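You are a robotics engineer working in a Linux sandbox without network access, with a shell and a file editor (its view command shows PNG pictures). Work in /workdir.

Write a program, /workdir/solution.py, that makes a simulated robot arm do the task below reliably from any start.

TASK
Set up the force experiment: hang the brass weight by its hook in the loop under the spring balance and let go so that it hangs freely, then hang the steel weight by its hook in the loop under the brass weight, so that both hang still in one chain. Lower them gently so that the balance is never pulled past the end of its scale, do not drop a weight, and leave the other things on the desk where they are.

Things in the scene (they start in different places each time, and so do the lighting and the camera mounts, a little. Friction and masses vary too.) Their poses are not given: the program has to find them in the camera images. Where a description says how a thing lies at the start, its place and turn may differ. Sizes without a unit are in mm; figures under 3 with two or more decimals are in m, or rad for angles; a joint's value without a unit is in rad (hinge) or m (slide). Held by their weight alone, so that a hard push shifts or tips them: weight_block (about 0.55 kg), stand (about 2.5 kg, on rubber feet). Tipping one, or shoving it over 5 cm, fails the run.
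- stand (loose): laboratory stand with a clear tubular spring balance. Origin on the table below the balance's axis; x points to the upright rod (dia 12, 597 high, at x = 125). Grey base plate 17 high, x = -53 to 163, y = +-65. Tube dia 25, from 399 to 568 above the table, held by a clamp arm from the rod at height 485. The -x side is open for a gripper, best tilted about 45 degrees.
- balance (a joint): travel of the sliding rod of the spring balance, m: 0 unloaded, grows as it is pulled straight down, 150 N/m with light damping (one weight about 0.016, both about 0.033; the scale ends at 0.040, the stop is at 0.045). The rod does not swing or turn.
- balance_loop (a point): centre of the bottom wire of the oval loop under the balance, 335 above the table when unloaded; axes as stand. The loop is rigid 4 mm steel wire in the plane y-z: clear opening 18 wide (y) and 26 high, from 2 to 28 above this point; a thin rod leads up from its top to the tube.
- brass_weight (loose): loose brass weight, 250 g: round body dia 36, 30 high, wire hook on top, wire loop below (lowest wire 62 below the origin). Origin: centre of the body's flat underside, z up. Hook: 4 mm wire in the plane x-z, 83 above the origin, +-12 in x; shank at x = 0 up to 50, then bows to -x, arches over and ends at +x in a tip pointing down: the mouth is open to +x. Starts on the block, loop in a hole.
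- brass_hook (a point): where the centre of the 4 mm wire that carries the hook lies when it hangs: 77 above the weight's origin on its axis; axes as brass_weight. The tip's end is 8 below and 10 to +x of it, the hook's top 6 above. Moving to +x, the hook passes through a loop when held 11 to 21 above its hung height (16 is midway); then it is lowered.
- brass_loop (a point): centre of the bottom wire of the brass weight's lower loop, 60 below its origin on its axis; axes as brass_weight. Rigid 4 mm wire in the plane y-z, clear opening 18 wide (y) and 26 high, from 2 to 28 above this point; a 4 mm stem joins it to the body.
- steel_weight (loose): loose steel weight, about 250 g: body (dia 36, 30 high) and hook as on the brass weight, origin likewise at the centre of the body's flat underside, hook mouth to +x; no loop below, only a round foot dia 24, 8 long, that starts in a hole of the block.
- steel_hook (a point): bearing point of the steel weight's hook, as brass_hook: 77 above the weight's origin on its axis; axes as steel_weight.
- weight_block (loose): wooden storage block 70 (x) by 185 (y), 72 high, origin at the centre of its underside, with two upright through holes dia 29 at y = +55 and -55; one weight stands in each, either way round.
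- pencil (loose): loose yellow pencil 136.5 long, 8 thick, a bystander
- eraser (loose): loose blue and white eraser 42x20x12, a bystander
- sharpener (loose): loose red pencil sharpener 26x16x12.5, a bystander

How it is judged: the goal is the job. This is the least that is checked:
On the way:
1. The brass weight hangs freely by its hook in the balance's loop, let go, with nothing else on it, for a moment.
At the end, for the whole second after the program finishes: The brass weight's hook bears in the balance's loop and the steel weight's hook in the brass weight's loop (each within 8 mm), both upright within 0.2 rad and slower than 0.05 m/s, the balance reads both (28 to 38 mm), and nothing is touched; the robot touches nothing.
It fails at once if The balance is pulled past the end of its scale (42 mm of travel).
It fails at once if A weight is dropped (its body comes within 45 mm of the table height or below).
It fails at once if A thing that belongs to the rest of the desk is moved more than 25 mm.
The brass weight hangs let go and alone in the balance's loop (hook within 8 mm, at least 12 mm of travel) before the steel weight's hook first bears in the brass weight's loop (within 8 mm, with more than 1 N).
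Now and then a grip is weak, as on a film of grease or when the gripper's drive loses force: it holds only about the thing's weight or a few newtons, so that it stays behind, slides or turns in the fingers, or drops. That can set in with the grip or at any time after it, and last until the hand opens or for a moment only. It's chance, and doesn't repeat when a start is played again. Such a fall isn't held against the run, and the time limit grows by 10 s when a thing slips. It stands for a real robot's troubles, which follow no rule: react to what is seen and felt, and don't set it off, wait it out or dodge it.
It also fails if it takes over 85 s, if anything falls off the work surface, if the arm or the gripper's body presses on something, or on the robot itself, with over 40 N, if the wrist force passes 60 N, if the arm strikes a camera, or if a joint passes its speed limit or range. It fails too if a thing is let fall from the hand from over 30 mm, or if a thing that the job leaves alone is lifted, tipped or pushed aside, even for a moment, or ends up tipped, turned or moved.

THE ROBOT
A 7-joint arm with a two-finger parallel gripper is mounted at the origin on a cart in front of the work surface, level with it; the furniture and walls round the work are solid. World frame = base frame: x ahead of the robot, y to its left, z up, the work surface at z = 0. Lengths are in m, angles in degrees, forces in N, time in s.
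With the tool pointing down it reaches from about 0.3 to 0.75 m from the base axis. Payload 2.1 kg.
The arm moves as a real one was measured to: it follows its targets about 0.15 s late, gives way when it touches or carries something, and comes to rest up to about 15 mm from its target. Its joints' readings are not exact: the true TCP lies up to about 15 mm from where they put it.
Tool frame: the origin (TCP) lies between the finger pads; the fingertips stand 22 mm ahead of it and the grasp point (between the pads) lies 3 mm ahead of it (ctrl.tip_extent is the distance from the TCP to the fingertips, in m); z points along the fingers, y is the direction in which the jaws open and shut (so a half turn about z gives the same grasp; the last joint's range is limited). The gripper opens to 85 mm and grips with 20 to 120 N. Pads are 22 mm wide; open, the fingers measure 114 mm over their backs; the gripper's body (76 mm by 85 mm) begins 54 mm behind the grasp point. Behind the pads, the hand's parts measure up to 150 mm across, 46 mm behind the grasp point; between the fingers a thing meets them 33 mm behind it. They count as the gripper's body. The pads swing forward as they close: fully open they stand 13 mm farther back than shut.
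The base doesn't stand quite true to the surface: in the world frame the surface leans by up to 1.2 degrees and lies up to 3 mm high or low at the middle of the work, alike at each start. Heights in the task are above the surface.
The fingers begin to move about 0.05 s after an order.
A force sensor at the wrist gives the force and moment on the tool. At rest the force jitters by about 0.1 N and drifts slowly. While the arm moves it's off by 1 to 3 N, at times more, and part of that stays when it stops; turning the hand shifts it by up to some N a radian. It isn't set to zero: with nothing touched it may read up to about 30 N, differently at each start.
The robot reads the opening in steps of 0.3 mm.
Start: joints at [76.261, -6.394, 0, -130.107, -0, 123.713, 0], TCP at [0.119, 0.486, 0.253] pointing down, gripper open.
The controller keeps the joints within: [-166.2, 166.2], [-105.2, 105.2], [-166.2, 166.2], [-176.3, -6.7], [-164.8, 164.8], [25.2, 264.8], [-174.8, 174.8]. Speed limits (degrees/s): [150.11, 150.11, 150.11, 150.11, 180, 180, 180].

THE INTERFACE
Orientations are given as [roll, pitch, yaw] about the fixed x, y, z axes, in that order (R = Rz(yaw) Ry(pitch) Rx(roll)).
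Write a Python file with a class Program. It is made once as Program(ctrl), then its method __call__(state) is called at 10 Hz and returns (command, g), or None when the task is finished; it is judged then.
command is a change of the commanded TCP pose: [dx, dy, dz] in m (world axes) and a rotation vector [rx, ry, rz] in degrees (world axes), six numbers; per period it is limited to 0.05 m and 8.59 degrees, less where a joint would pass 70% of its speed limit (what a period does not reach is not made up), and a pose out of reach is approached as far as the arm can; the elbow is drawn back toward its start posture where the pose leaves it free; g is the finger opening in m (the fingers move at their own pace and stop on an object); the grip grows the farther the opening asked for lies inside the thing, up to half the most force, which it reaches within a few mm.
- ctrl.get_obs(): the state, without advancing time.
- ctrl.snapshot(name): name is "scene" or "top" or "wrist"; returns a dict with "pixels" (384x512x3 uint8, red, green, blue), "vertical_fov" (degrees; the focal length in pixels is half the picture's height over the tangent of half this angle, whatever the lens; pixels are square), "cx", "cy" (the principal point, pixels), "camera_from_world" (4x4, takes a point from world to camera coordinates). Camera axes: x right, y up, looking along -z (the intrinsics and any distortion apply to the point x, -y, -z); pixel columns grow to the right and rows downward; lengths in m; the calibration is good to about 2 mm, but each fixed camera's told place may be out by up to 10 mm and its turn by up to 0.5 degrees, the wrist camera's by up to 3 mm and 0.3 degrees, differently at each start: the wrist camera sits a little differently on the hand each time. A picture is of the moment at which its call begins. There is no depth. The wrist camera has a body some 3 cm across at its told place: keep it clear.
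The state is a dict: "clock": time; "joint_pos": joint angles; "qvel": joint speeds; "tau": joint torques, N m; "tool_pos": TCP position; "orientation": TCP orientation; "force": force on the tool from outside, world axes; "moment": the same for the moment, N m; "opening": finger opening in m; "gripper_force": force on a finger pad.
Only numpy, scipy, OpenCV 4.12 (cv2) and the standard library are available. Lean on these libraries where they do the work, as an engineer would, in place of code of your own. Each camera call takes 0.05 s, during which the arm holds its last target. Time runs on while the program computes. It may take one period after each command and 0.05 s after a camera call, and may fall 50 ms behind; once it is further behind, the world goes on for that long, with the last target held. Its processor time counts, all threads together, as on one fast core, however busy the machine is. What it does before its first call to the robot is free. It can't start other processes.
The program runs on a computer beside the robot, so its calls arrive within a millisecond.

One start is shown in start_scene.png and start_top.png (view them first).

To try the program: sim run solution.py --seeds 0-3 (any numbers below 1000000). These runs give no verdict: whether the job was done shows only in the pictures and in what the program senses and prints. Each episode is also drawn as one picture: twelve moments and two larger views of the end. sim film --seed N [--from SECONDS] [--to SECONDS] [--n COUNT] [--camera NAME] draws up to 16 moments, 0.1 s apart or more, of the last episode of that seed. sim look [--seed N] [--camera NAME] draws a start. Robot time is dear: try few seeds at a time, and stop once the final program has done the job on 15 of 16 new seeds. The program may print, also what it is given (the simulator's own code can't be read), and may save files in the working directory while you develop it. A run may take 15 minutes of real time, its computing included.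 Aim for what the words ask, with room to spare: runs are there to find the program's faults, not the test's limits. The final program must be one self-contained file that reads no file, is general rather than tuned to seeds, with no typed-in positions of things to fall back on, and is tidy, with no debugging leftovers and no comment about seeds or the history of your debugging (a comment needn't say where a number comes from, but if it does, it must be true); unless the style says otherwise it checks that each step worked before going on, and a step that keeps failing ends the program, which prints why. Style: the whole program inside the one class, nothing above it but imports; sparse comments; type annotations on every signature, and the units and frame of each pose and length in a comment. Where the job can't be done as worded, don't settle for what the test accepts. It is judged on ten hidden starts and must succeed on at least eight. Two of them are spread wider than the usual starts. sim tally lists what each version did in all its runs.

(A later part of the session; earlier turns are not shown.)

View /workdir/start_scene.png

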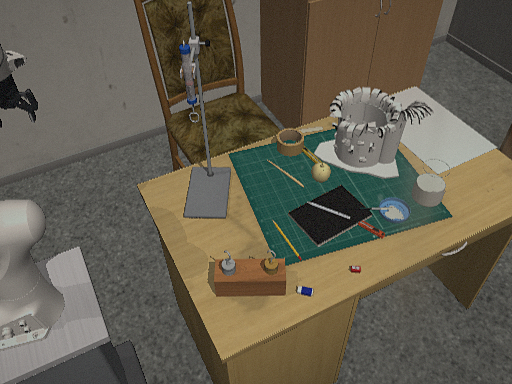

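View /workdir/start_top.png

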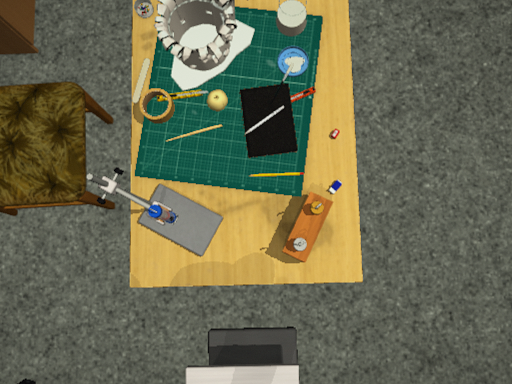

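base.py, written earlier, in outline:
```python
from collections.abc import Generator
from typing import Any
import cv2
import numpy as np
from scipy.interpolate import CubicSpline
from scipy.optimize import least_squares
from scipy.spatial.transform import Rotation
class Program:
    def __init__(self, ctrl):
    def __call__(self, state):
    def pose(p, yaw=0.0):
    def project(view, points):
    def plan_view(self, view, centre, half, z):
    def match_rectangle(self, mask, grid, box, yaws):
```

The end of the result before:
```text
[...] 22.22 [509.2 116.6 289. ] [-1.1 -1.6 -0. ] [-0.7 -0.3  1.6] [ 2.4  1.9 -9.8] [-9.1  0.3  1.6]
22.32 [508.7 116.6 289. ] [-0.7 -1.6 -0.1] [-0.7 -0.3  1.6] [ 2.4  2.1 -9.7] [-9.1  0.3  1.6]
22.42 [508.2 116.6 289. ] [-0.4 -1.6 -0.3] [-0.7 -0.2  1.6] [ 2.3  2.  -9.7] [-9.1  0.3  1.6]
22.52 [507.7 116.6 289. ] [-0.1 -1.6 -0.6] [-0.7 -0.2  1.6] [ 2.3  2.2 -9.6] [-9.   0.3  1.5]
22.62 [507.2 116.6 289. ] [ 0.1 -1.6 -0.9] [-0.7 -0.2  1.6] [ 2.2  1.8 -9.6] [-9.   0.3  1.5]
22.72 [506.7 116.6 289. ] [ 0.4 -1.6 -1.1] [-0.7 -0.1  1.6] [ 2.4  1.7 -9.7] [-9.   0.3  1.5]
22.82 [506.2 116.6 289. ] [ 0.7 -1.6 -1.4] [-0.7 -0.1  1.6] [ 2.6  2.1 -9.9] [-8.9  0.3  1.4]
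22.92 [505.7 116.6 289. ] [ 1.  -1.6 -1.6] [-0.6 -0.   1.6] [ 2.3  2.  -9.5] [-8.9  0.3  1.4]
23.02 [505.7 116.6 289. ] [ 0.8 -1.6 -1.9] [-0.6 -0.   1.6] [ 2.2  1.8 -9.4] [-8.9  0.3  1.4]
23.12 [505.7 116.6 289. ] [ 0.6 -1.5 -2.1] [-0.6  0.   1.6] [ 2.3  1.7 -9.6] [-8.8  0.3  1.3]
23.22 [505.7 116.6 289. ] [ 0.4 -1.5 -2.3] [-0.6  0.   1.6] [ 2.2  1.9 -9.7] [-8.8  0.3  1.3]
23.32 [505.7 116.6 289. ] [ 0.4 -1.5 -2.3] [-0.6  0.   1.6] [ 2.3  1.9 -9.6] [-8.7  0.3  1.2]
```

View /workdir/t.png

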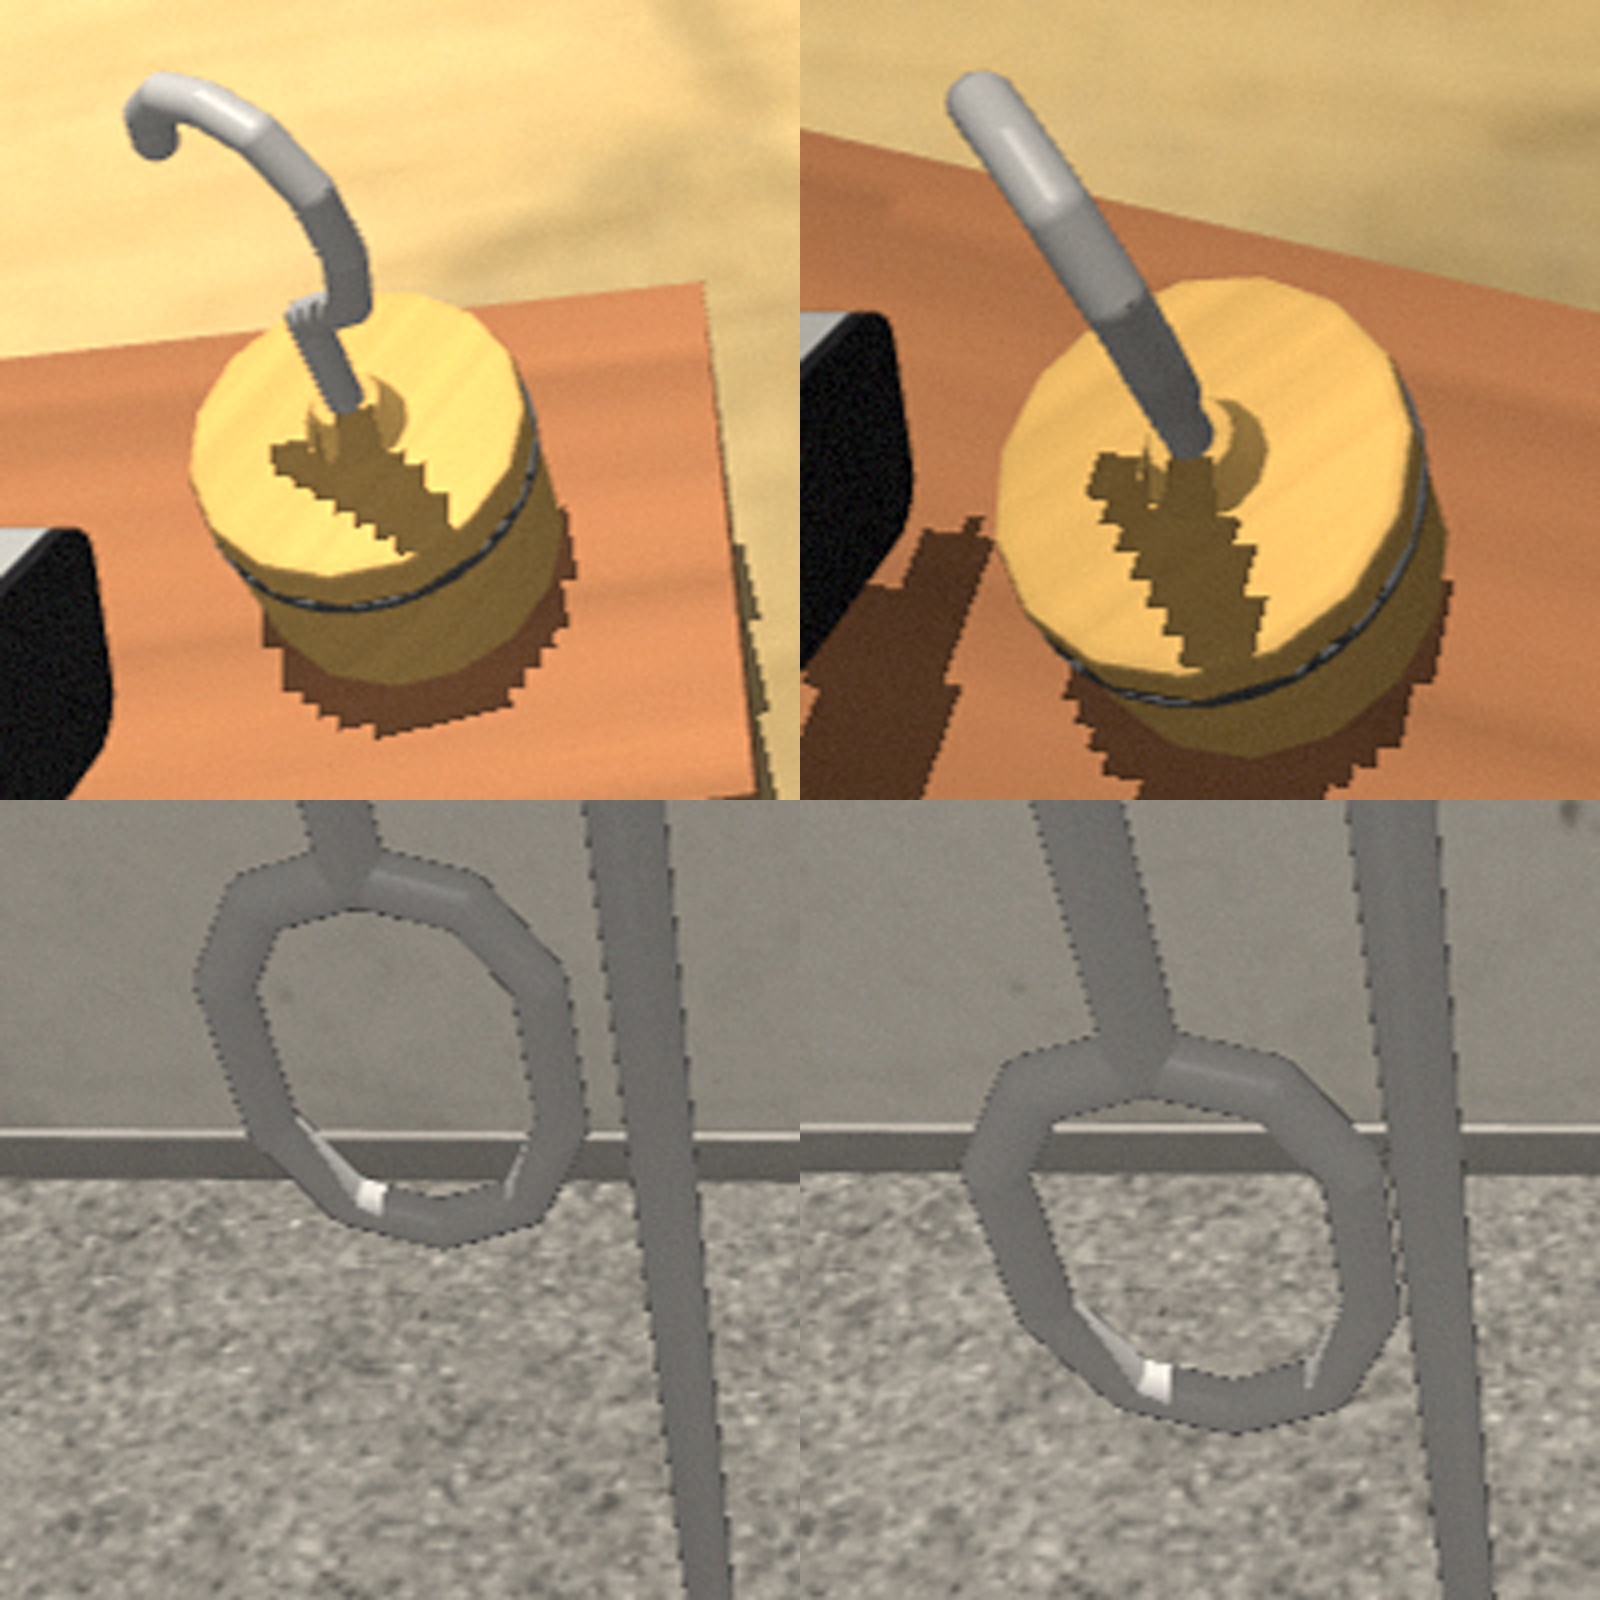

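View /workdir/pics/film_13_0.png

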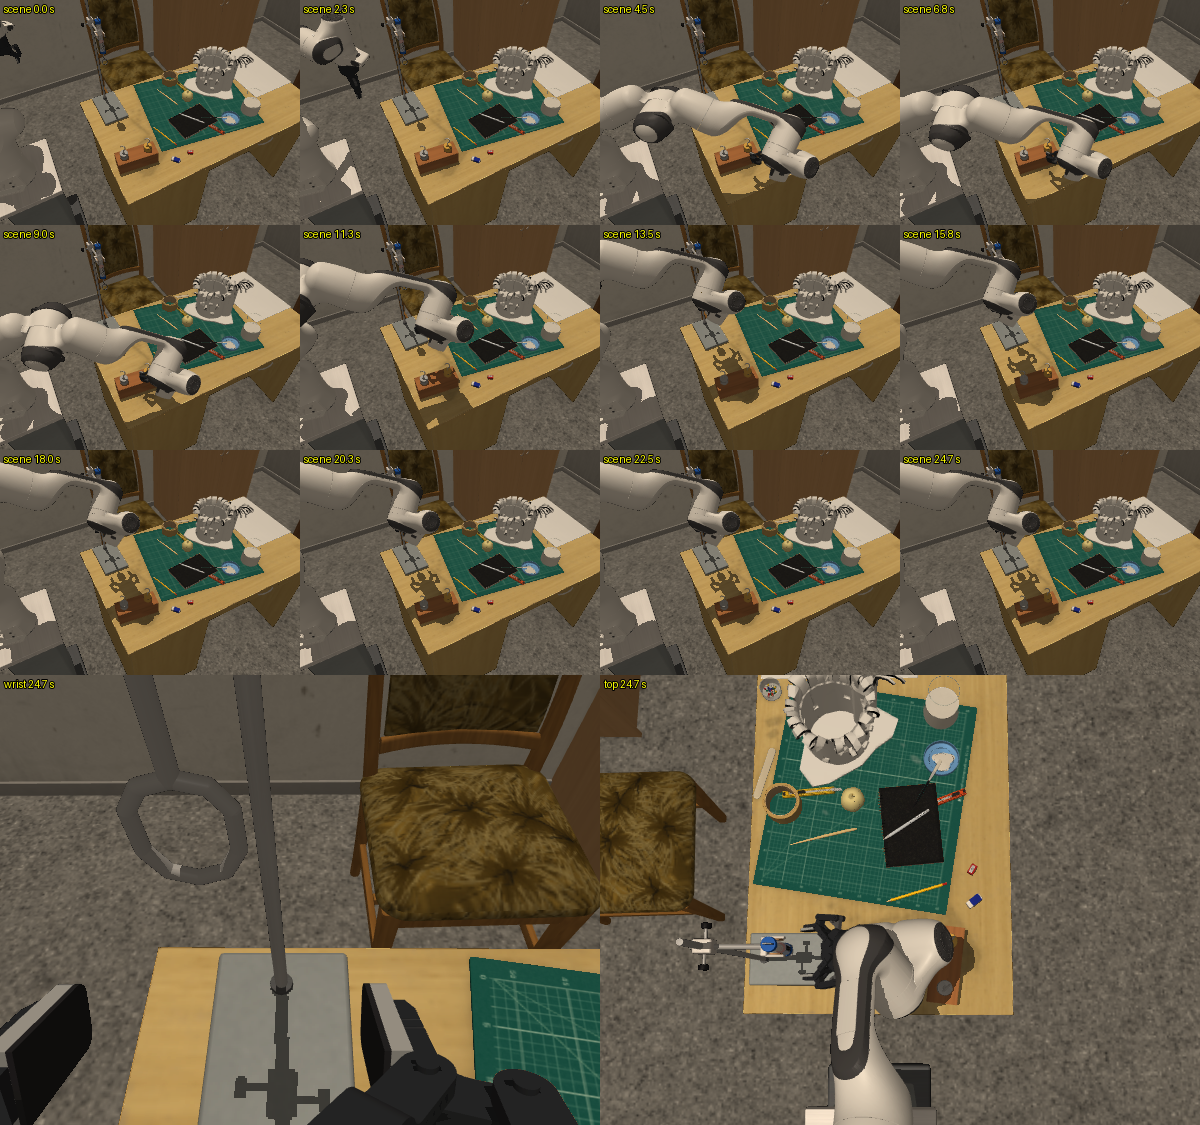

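```bash
cd /workdir; cat > vis.py <<'E'
from base import *
class V(Program):
    def __init__(self):
        arch = [(-10 * np.cos(a), 0, 71 + 10 * np.sin(a)) for a in np.radians(range(0, 181, 45))]
        self.hook = self.wire([(0, 0, 34), (0, 0, 50), (-10, 0, 58), *arch, (10, 0, 69)], 2)
        ring = [(0, 11 * np.sin(a), z - 11 * np.cos(a)) for z, s in ((11, 0), (19, 90), (19, 180), (11, 270)) for a in np.radians([s, s + 45, s + 90])]
        self.loop = np.vstack([self.wire(ring, 2), self.wire([(0, 0, 32), (0, 0, 56)], 2)])
        rim = lambda z: self.wire([(17.8 * np.cos(a), 17.8 * np.sin(a), z) for a in np.radians(range(0, 361, 10))], 0)
        self.body = np.vstack([rim(30), rim(0), self.wire([(0, 0, 1), (0, 0, 29)], 17.8)])
        self.weight = np.vstack([self.body, self.hook])

    @staticmethod
    def wire(corners, radius):
        rows = []
        for a, b in zip(np.array(corners[:-1], float), np.array(corners[1:], float)):
            length = np.linalg.norm(b - a)
            n = int(length / (1.0 if 0 < radius < 5 else 2.0) + 0.99)
            rows += [[*(a + (b - a) * (k + 0.5) / n) / 1000, *(b - a) / length, radius / 1000] for k in range(n)]
        return np.array(rows)

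    @staticmethod
    def apply(T, p):
        return np.asarray(p) @ T[:3, :3].T + T[:3, 3]

    def prepare(self, view):
        img = cv2.GaussianBlur(np.log(view["pixels"].astype(np.float32) + 20), (0, 0), 0.9)
        gx, gy = (cv2.Sobel(img, cv2.CV_32F, *d, scale=0.125) for d in ((1, 0), (0, 1)))
        mean = np.full((1, 3), 1 / 3, np.float32)
        xx, yy, xy = (cv2.transform(a, mean) for a in (gx * gx, gy * gy, gx * gy))
        size = np.sqrt(xx + yy) + 1e-6
        view["edges"] = cv2.merge([(xx - yy) / size, 2 * xy / size])
        view["field"] = view["edges"] / (size + 0.012)[..., None]
        view["eye"] = np.linalg.inv(view["camera_from_world"])[:3, 3]
        return view

    def outline(self, model, T, view):
        eye = (view["eye"] - T[:3, 3]) @ T[:3, :3]
        c, t, r = model[:, :3], model[:, 3:6], model[:, 6:]
        side = np.cross(t, c - eye)
        side /= np.linalg.norm(side, axis=1, keepdims=True)
        thick = r[:, 0] > 0
        x = np.vstack([c + r * side, (c - r * side)[thick]])
        side = np.vstack([side, -side[thick]])
        t = np.vstack([t, t[thick]])
        ray = x - eye
        ray /= np.linalg.norm(ray, axis=1, keepdims=True)
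        thin = c[thick & (r[:, 0] < 0.005)] - eye
        keep = np.ones(len(x), bool)
        if len(thin):
            keep = ((thin ** 2).sum(1) - (ray @ thin.T) ** 2).min(1) > 0.0018 ** 2
        if not thick.all():
            z = c[~thick, 2]
            for step in (0.003, 0.01):
                front = x - step * ray
                keep &= ~((np.hypot(front[:, 0], front[:, 1]) < 0.0172) & (front[:, 2] > z.min()) & (front[:, 2] < z.max()))
        x, t = x[keep], t[keep]
        uv = self.project(view, self.apply(T, x))
        along = self.project(view, self.apply(T, x + 1e-4 * t)) - uv
        normal = along[:, ::-1] * (1, -1) / np.linalg.norm(along, axis=1, keepdims=True)
        return x, uv, normal

    @staticmethod
    def sample(field, uv, normal):
        f = cv2.remap(field, uv.astype(np.float32), None, cv2.INTER_LINEAR)
        nx, ny = normal[:, :1], normal[:, 1:]
        return f[..., 0] * (nx * nx - ny * ny) + f[..., 1] * 2 * nx * ny

    def score(self, model, T, views):
        values = []
        for view in views:
            _, uv, normal = self.outline(model, T, view)
            seen = ((uv > 0) & (uv < view["pixels"].shape[1::-1])).all(1)
            values.append(self.sample(view["field"], uv[:, None], normal)[seen].sum() / max(seen.sum(), 0.5 * len(uv)))
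        return float(np.mean(values))

    @staticmethod
    def nudge(T, d):
        D = np.eye(4)
        D[:3, :3] = cv2.Rodrigues(np.asarray(d[3:], float))[0]
        D[:3, 3] = d[:3]
        return T @ D

    def refine(self, model, T, views, sigma, reaches=(6, 4, 3, 2)):
        d = np.zeros(6)
        for reach in reaches:
            steps = np.arange(-reach, reach + 0.1, 0.25)
            terms = []
            for view in views:
                x, uv, normal = self.outline(model, self.nudge(T, d * sigma), view)
                line = uv[:, None] + steps[:, None] * normal[:, None]
                response = self.sample(view["edges"], line, normal)
                k = (response * np.exp(-0.5 * (steps / reach) ** 2)).argmax(1)
                i = np.arange(len(k))
                ok = (k > 0) & (k < len(steps) - 1) & (response[i, k] > 0.004)
                trust = np.sqrt(response[i, k][ok] / (response[i, k][ok] + 0.012))
                terms.append((view, x[ok], line[i, k][ok], normal[ok] * trust[:, None]))

            def residual(d):
                moved = self.nudge(T, d * sigma)
                return np.concatenate([((self.project(v, self.apply(moved, x)) - uv) * n).sum(1) for v, x, uv, n in terms])

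            def robust(d):
                e = residual(d) / (reach / 4)
                return np.r_[np.sign(e) * np.sqrt(np.log1p(e * e)), 2*d]
            d = least_squares(robust, d, method="lm", max_nfev=35, diff_step=None).x
        return self.nudge(T, d * sigma)

    def search(self, model, guess, view, radius, depths, yaws):
        field = cv2.pyrDown(view["field"])
        ray = guess[:3, 3] - view["eye"]
        distance = np.linalg.norm(ray)
        C = view["camera_from_world"]
        f = view["pixels"].shape[0] / 2 / np.tan(np.radians(view["vertical_fov"]) / 2)
        found = []
        for depth in depths:
            for yaw in yaws:
                T = self.nudge(guess, [0, 0, 0, 0, 0, np.radians(yaw)])
                T[:3, 3] += ray / distance * depth
                scale = -self.apply(C, T[:3, 3])[2] / f * 2
                m = int(radius / scale) + 1
                _, uv, n = self.outline(model, T, view)
                ij = np.round(uv / 2).astype(int)
                low = ij.min(0)
                size = ij.max(0) - low + 1
                kernel = np.zeros((size[1], size[0], 2), np.float32)
                np.add.at(kernel, tuple((ij - low).T[::-1]), np.c_[n[:, 0] ** 2 - n[:, 1] ** 2, 2 * n[:, 0] * n[:, 1]] / len(n))
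                shift = np.array([[1, 0, m - low[0]], [0, 1, m - low[1]]], np.float32)
                patch = cv2.warpAffine(field, shift, tuple(map(int, size + 2 * m)), flags=cv2.INTER_NEAREST)
                _, score, _, (u, v) = cv2.minMaxLoc(cv2.matchTemplate(patch, kernel, cv2.TM_CCORR))
                T[:3, 3] += ((u - m) * C[0, :3] - (v - m) * C[1, :3]) * scale
                found.append((score, T))
        return sorted(found, key=lambda c: -c[0])

    def draw(self, model, T, view, half=100, z=4):
        _, uv, n = self.outline(model, T, view)
        c=((uv.min(0)+uv.max(0))/2).astype(int)-half
        im=cv2.warpAffine(view['pixels'],np.float32([[z,0,-c[0]*z],[0,z,-c[1]*z]]),(2*half*z,2*half*z),flags=cv2.INTER_CUBIC)[...,::-1].copy()
        for p in (uv-c)*z: cv2.circle(im,tuple(map(int,p.round())),1,(0,0,255),-1)
        return im
def yaw(T): return np.degrees(np.arctan2(T[1,0],T[0,0]))
E
cat > t2.py <<'E'
from vis import *
import pickle,time
cv2.setNumThreads(1)
np.set_printoptions(precision=1,suppress=True,linewidth=200)
log,W,seats,stand=pickle.load(open('d/e0.pkl','rb'))
s=V();t=time.time();W=[s.prepare(v) for v in W];print(time.time()-t)
out=[]
for v in W[:4]:
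    t=time.time()
    c=s.search(s.body,s.pose(seats[0]),v,.025,np.arange(-.024,.025,.008),[0])
    T=s.refine(s.body,c[0][1],[v],np.array([.02]*3+[.005,.005,1e-6]));t1=time.time()
    sc=[(s.score(s.hook,s.nudge(T,[0,0,0,0,0,np.radians(y)]),[v]),y) for y in range(0,360,8)]
    T=s.nudge(T,[0,0,0,0,0,np.radians(max(sc)[1])]);t2=time.time()
    T=s.refine(s.weight,T,[v],np.array([.02]*3+[.02,.02,.3]))
    print(c[0][0],T[:3,3]*1000,np.degrees(T[:2,2]),yaw(T),s.score(s.body,T,[v]),s.score(s.hook,T,[v]),t1-t,t2-t1,time.time()-t2)
    out.append(s.draw(s.weight,T,v,85,3))
for v in W[4:]:
    t=time.time()
    g=stand.copy();g[2,3]=.335
    c=s.search(s.loop,g,v,.025,np.arange(-.024,.025,.008),[0])
    T=s.refine(s.loop,c[0][1],[v],np.array([.02]*3+[.01,.01,.05]))
    print(c[0][0],T[:3,3]*1000,np.degrees(T[:2,2]),yaw(T),s.score(s.loop,T,[v]),time.time()-t)
    out.append(s.draw(s.loop,T,v,85,3))
cv2.imwrite('t.png',np.vstack([np.hstack(out[:4]),np.hstack(out[4:])]))
E
OMP_NUM_THREADS=1 python3 t2.py
```

View /workdir/t.png

```text
0.03936624526977539
0.5601620674133301 [ 542.6 -196.3   62.3] [-0.3  2. ] 137.80263339232937 0.6768112445805502 0.6495978308546423 0.030253171920776367 0.009603500366210938 0.02772831916809082
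0.5448949933052063 [ 543.7 -196.4   63. ] [-0.3  2.2] 137.28543660021322 0.6969220537350561 0.8269512619281102 0.030308008193969727 0.009743213653564453 0.030400514602661133
0.5366847515106201 [ 543.  -194.1   61.7] [-0.4  1.1] -66.56873256016323 0.69742939991113 0.4305096673755753 0.029573678970336914 0.010118722915649414 0.022674083709716797
0.5659937858581543 [ 544.9 -196.7   63.3] [-0.2  1.7] 137.0169046239132 0.7716979251524542 0.8468461769852156 0.03783750534057617 0.010081052780151367 0.02860260009765625
0.2097761332988739 [503.  135.3 326.3] [-0.  -0.1] 90.74258203299189 0.5291183881029281 0.03584003448486328
0.2816345691680908 [504.6 132.7 330.2] [0.1 0.4] 88.47662316317269 0.5479060669869293 0.04394030570983887
0.24198997020721436 [500.4 149.5 318.5] [0.2 0.4] 89.2043910607836 0.2902603388990706 0.049347639083862305
0.2690832018852234 [497.2 149.4 311.4] [-0.2 -0.1] 89.00491155974876 0.24063732502371207 0.05352282524108887
```

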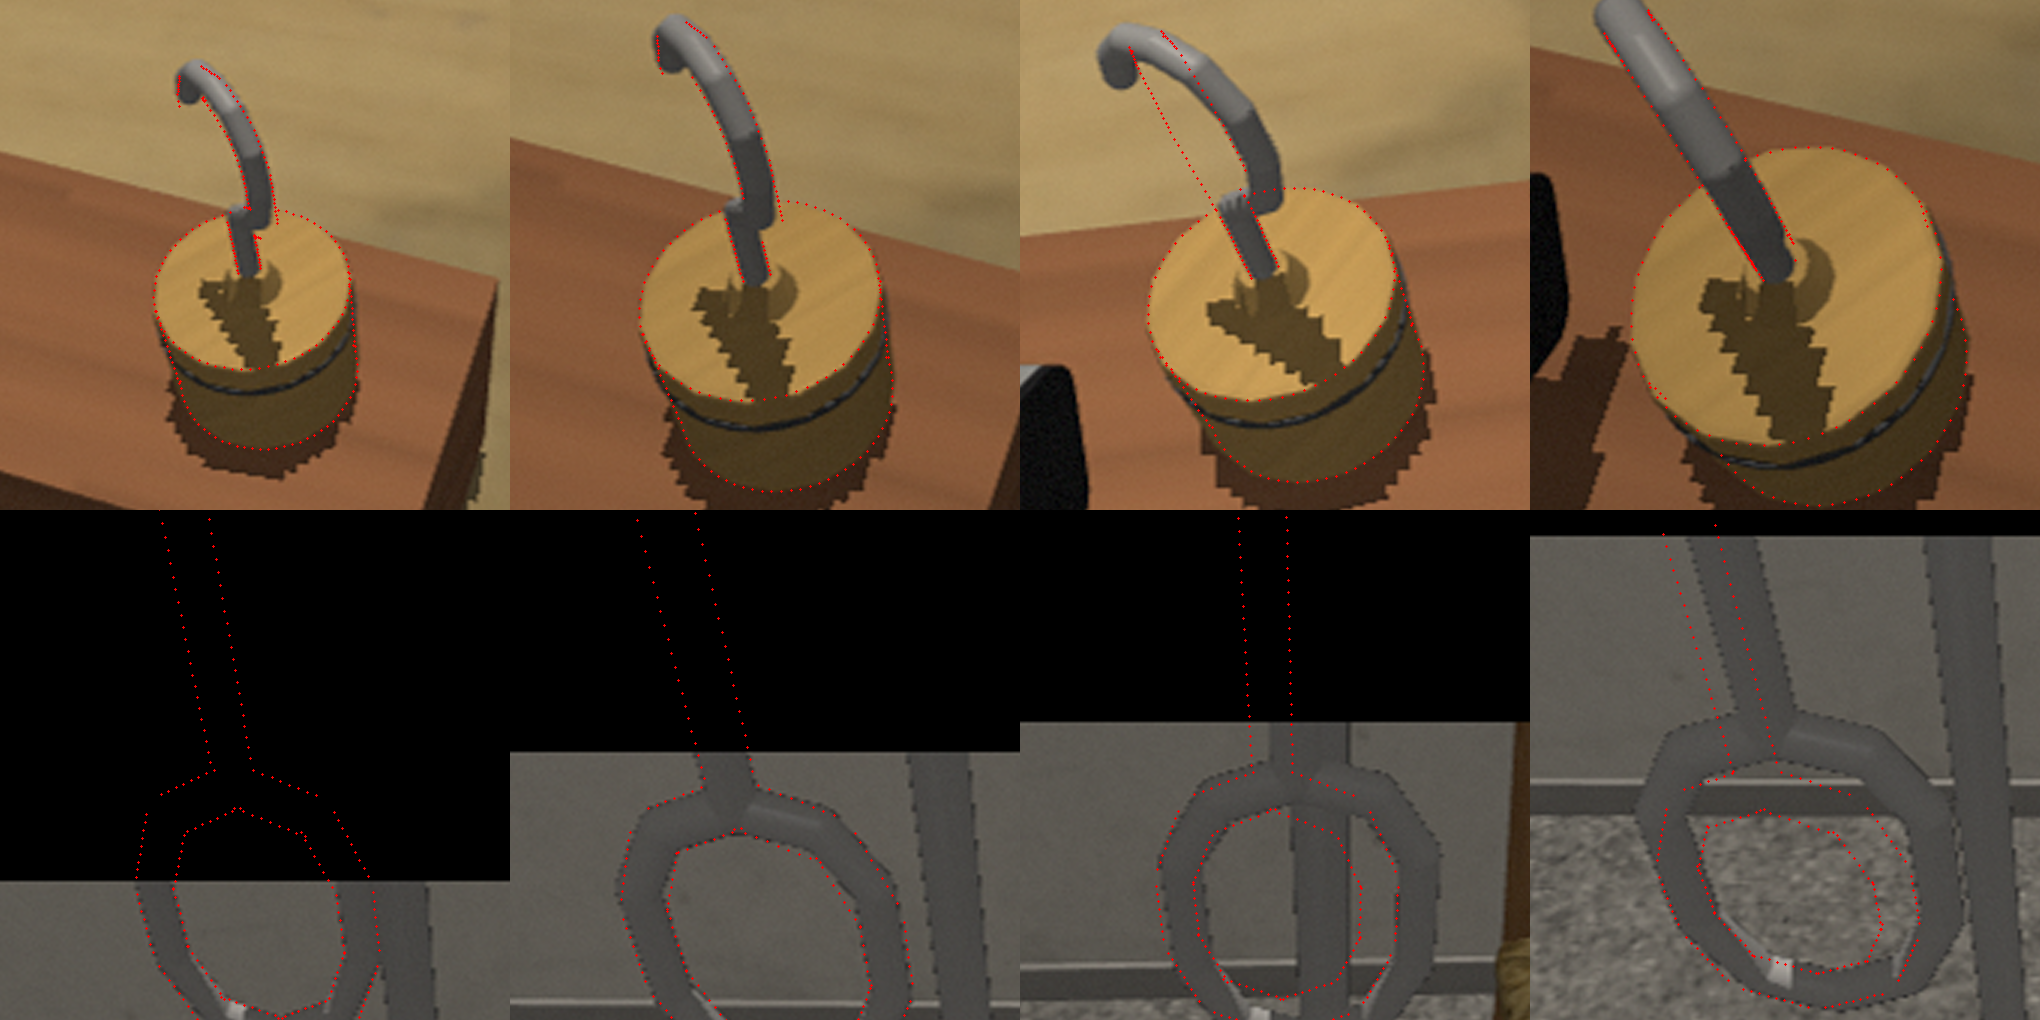

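```bash
cd /workdir; cat > t3.py <<'E'
from vis import *
import pickle,time
from scipy.optimize import minimize
cv2.setNumThreads(1)
np.set_printoptions(precision=2,suppress=True,linewidth=200)
log,W,seats,stand=pickle.load(open('d/e0.pkl','rb'))
s=V();W=[s.prepare(v) for v in W]
out=[]
def fitshape(make,p,Ts,views,extra,sig,pri):
    p0=p.copy()
    for it in range(8):
        m=make(p);full=m if extra is None else np.vstack([extra,m])
        Ts=[s.refine(full,T,[v],sig) for T,v in zip(Ts,views)]
        def cost(p):
            m=make(p);c=0
            for T,v in zip(Ts,views):
                _,uv,n=s.outline(m,T,v);c-=s.sample(v['soft'],uv[:,None],n).mean()
            return c+pri*((p-p0)**2).sum()
        for v in views: v['soft']=cv2.GaussianBlur(v['edges']/(np.linalg.norm(v['edges'],axis=2,keepdims=True)+.05),(0,0),2 if it<3 else .7)
        p=minimize(cost,p,method='Powell',options=dict(maxfev=500,xtol=.02)).x
    print(p)
    for T,v in zip(Ts,views): print(T[:3,3]*1000,np.degrees(T[:2,2]),yaw(T),s.score(make(p),T,[v]));out.append(s.draw(make(p),T,v,60,4))
def hook(p): return s.wire([(0,0,34),(0,0,p[0])]+[(p[i],0,p[i+1]) for i in range(1,13,2)]+[(10,0,69)],2)
fitshape(hook,np.array([50,-8,56,-10,64,-10,71,-7,78,0,81,7.5,77.5]),[s.pose([.5435,-.196,.063],137)]*4,W[:4],s.body,np.array([.02]*3+[.02,.02,.3]),1e-4)
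def loop(p):
    h=[(0,0,0),(0,p[0],p[1]),(0,p[2],p[3]),(0,p[2],30-p[3]),(0,p[0],30-p[1]),(0,0,30)]
    return np.vstack([s.wire(h,p[4]),s.wire([(0,-y,z) for _,y,z in h],p[4]),s.wire([(0,0,32),(0,0,56)],p[5])])
fitshape(loop,np.array([7.78,3.22,11,11,2,2]),[s.pose([.5046,.1327,.330],89)]*4,W[4:],None,np.array([.02]*3+[.02,.02,.1]),1e-3)
cv2.imwrite('t.png',np.vstack([np.hstack(out[:4]),np.hstack(out[4:])]))
E
OMP_NUM_THREADS=1 python3 t3.py
```

View /workdir/t.png

```text
[52.01 -6.77 56.03 -9.75 66.63 -9.48 74.64 -7.82 78.3  -4.48 81.6   7.95 77.77]
[ 542.44 -195.71   61.4 ] [-0.2   1.67] 138.84684600170732 0.8009757224636441
[ 543.53 -196.03   62.45] [-0.23  1.75] 138.04703146450382 0.8402476348670375
[ 543.04 -194.16   61.56] [-0.56  1.3 ] 140.59069696470306 0.7361161153814026
[ 544.91 -196.7    63.3 ] [-0.28  1.73] 137.19733790917493 0.8738635048426902
[ 7.08  3.09 10.54  9.19  1.97 -0.  ]
[503.82 132.28 328.5 ] [-0.04 -0.08] 93.03790826454546 0.595644737359114
[505.25 131.36 331.3 ] [-0.37  0.4 ] 91.269949150595 0.6127449610023767
[504.18 131.85 331.66] [-1.29  0.98] 92.61046632554716 0.5552162527494978
[505.49 132.33 332.04] [-0.65  0.91] 91.09364802254751 0.5518111272970274
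```

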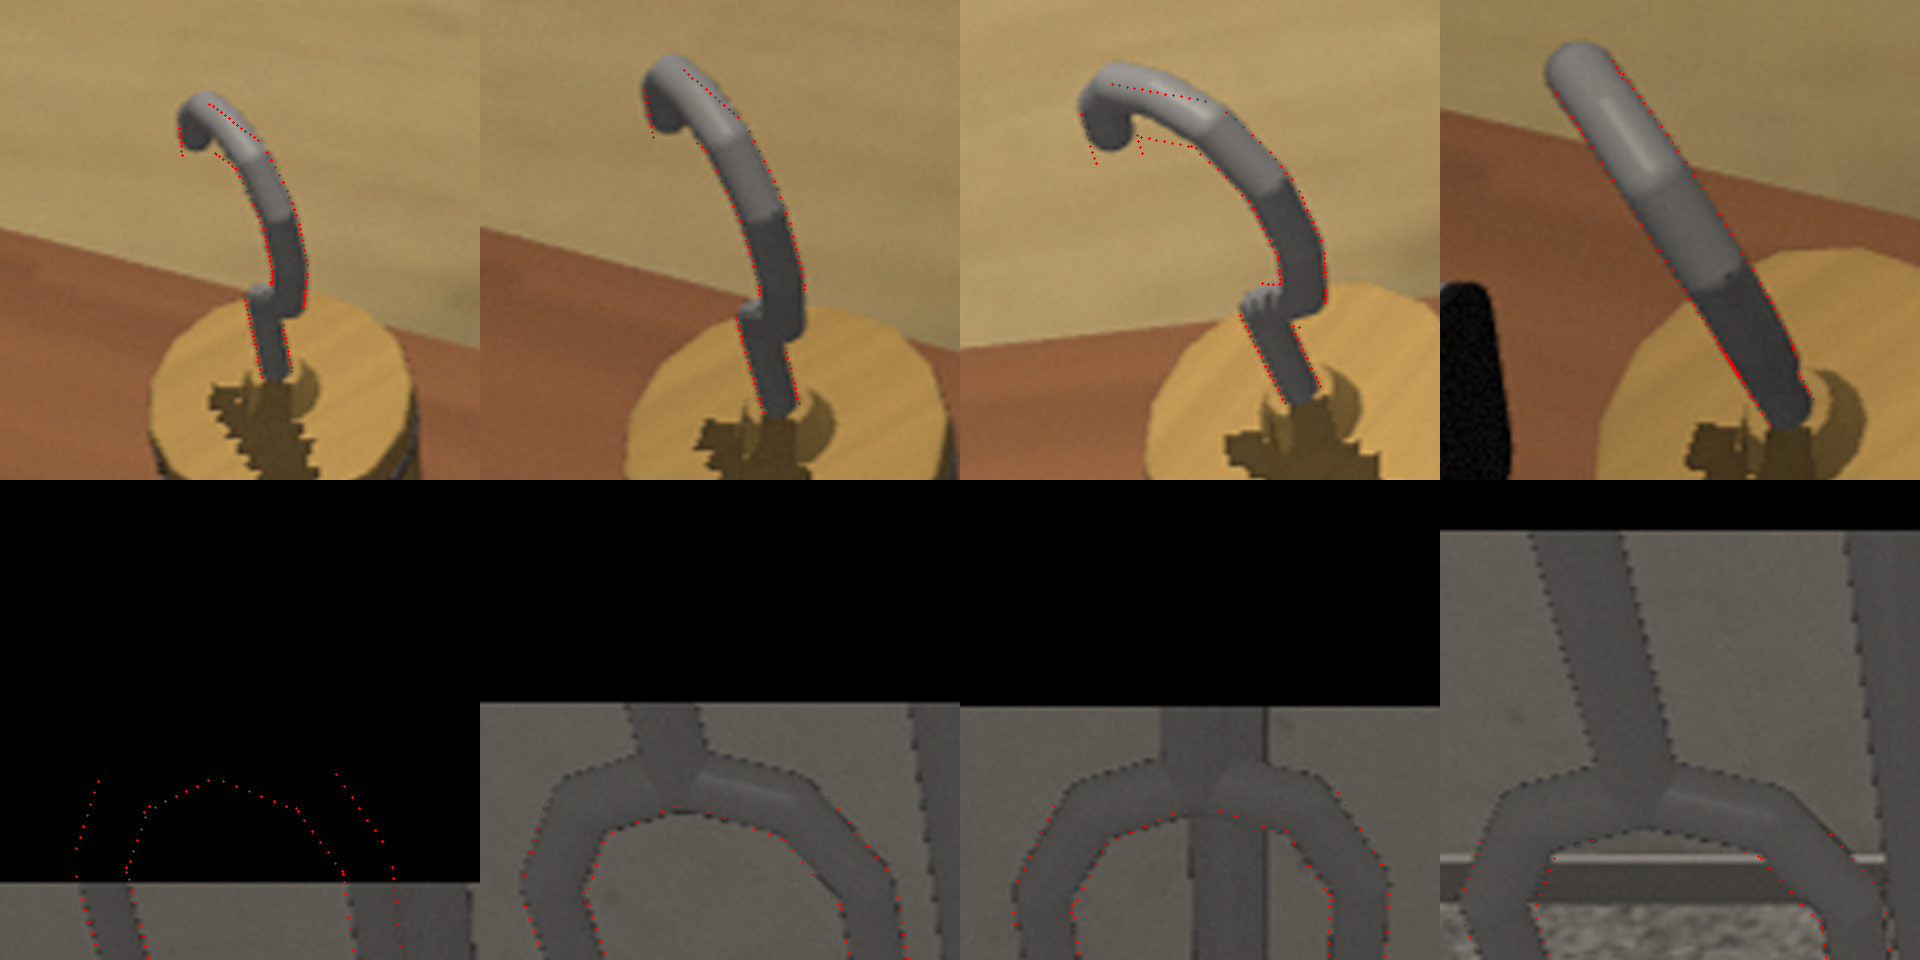

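```bash
cd /workdir; cat > t4.py <<'E'
from vis import *
import pickle
log,W,seats,stand=pickle.load(open('d/e0.pkl','rb'))
s=V();W=[s.prepare(v) for v in W]
def rect(v,T,ax,z0):
    a,z=np.meshgrid(np.arange(-20,20,.05),np.arange(z0+50,z0,-.05));P=np.zeros(a.shape+(3,));P[...,ax]=a;P[...,2]=z
    im=cv2.remap(v['pixels'],s.project(v,s.apply(T,P/1000)).astype(np.float32),None,cv2.INTER_CUBIC)[...,::-1].copy()
    im=cv2.convertScaleAbs(im,alpha=1.4)
    for k in range(0,1000,100):
        cv2.line(im,(k,0),(k,999),(255,0,0),1);cv2.line(im,(0,k),(999,k),(255,0,0),1);cv2.putText(im,str(z0+50-k//20),(0,k),0,.6,(0,0,255))
    return im
T=s.refine(np.vstack([s.body,s.wire([(0,0,34),(0,0,48)],2)]),s.pose([.543,-.194,.062],139),[W[2]],np.array([.02]*3+[.02,.02,1e-6]));print(T)
L=s.refine(s.loop,s.pose([.5046,.1327,.330],90),[W[7]],np.array([.02]*3+[.02,.02,.02]));print(L)
cv2.imwrite('t.png',np.hstack([rect(W[2],T,0,40),rect(W[7],L,1,-10)]))
E
python3 t4.py
```

View /workdir/t.png

```text
[[-0.75466573 -0.65608563 -0.00559334  0.54290271]
 [ 0.65592209 -0.75462651  0.01746515 -0.19397864]
 [-0.01567951  0.00951156  0.99983183  0.0614941 ]
 [ 0.          0.          0.          1.        ]]
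[[ 0.00756521 -0.99995921 -0.0049333   0.50478267]
 [ 0.99996733  0.00755104  0.00288438  0.13410498]
 [-0.00284701 -0.00495496  0.99998367  0.32995936]
 [ 0.          0.          0.          1.        ]]
```

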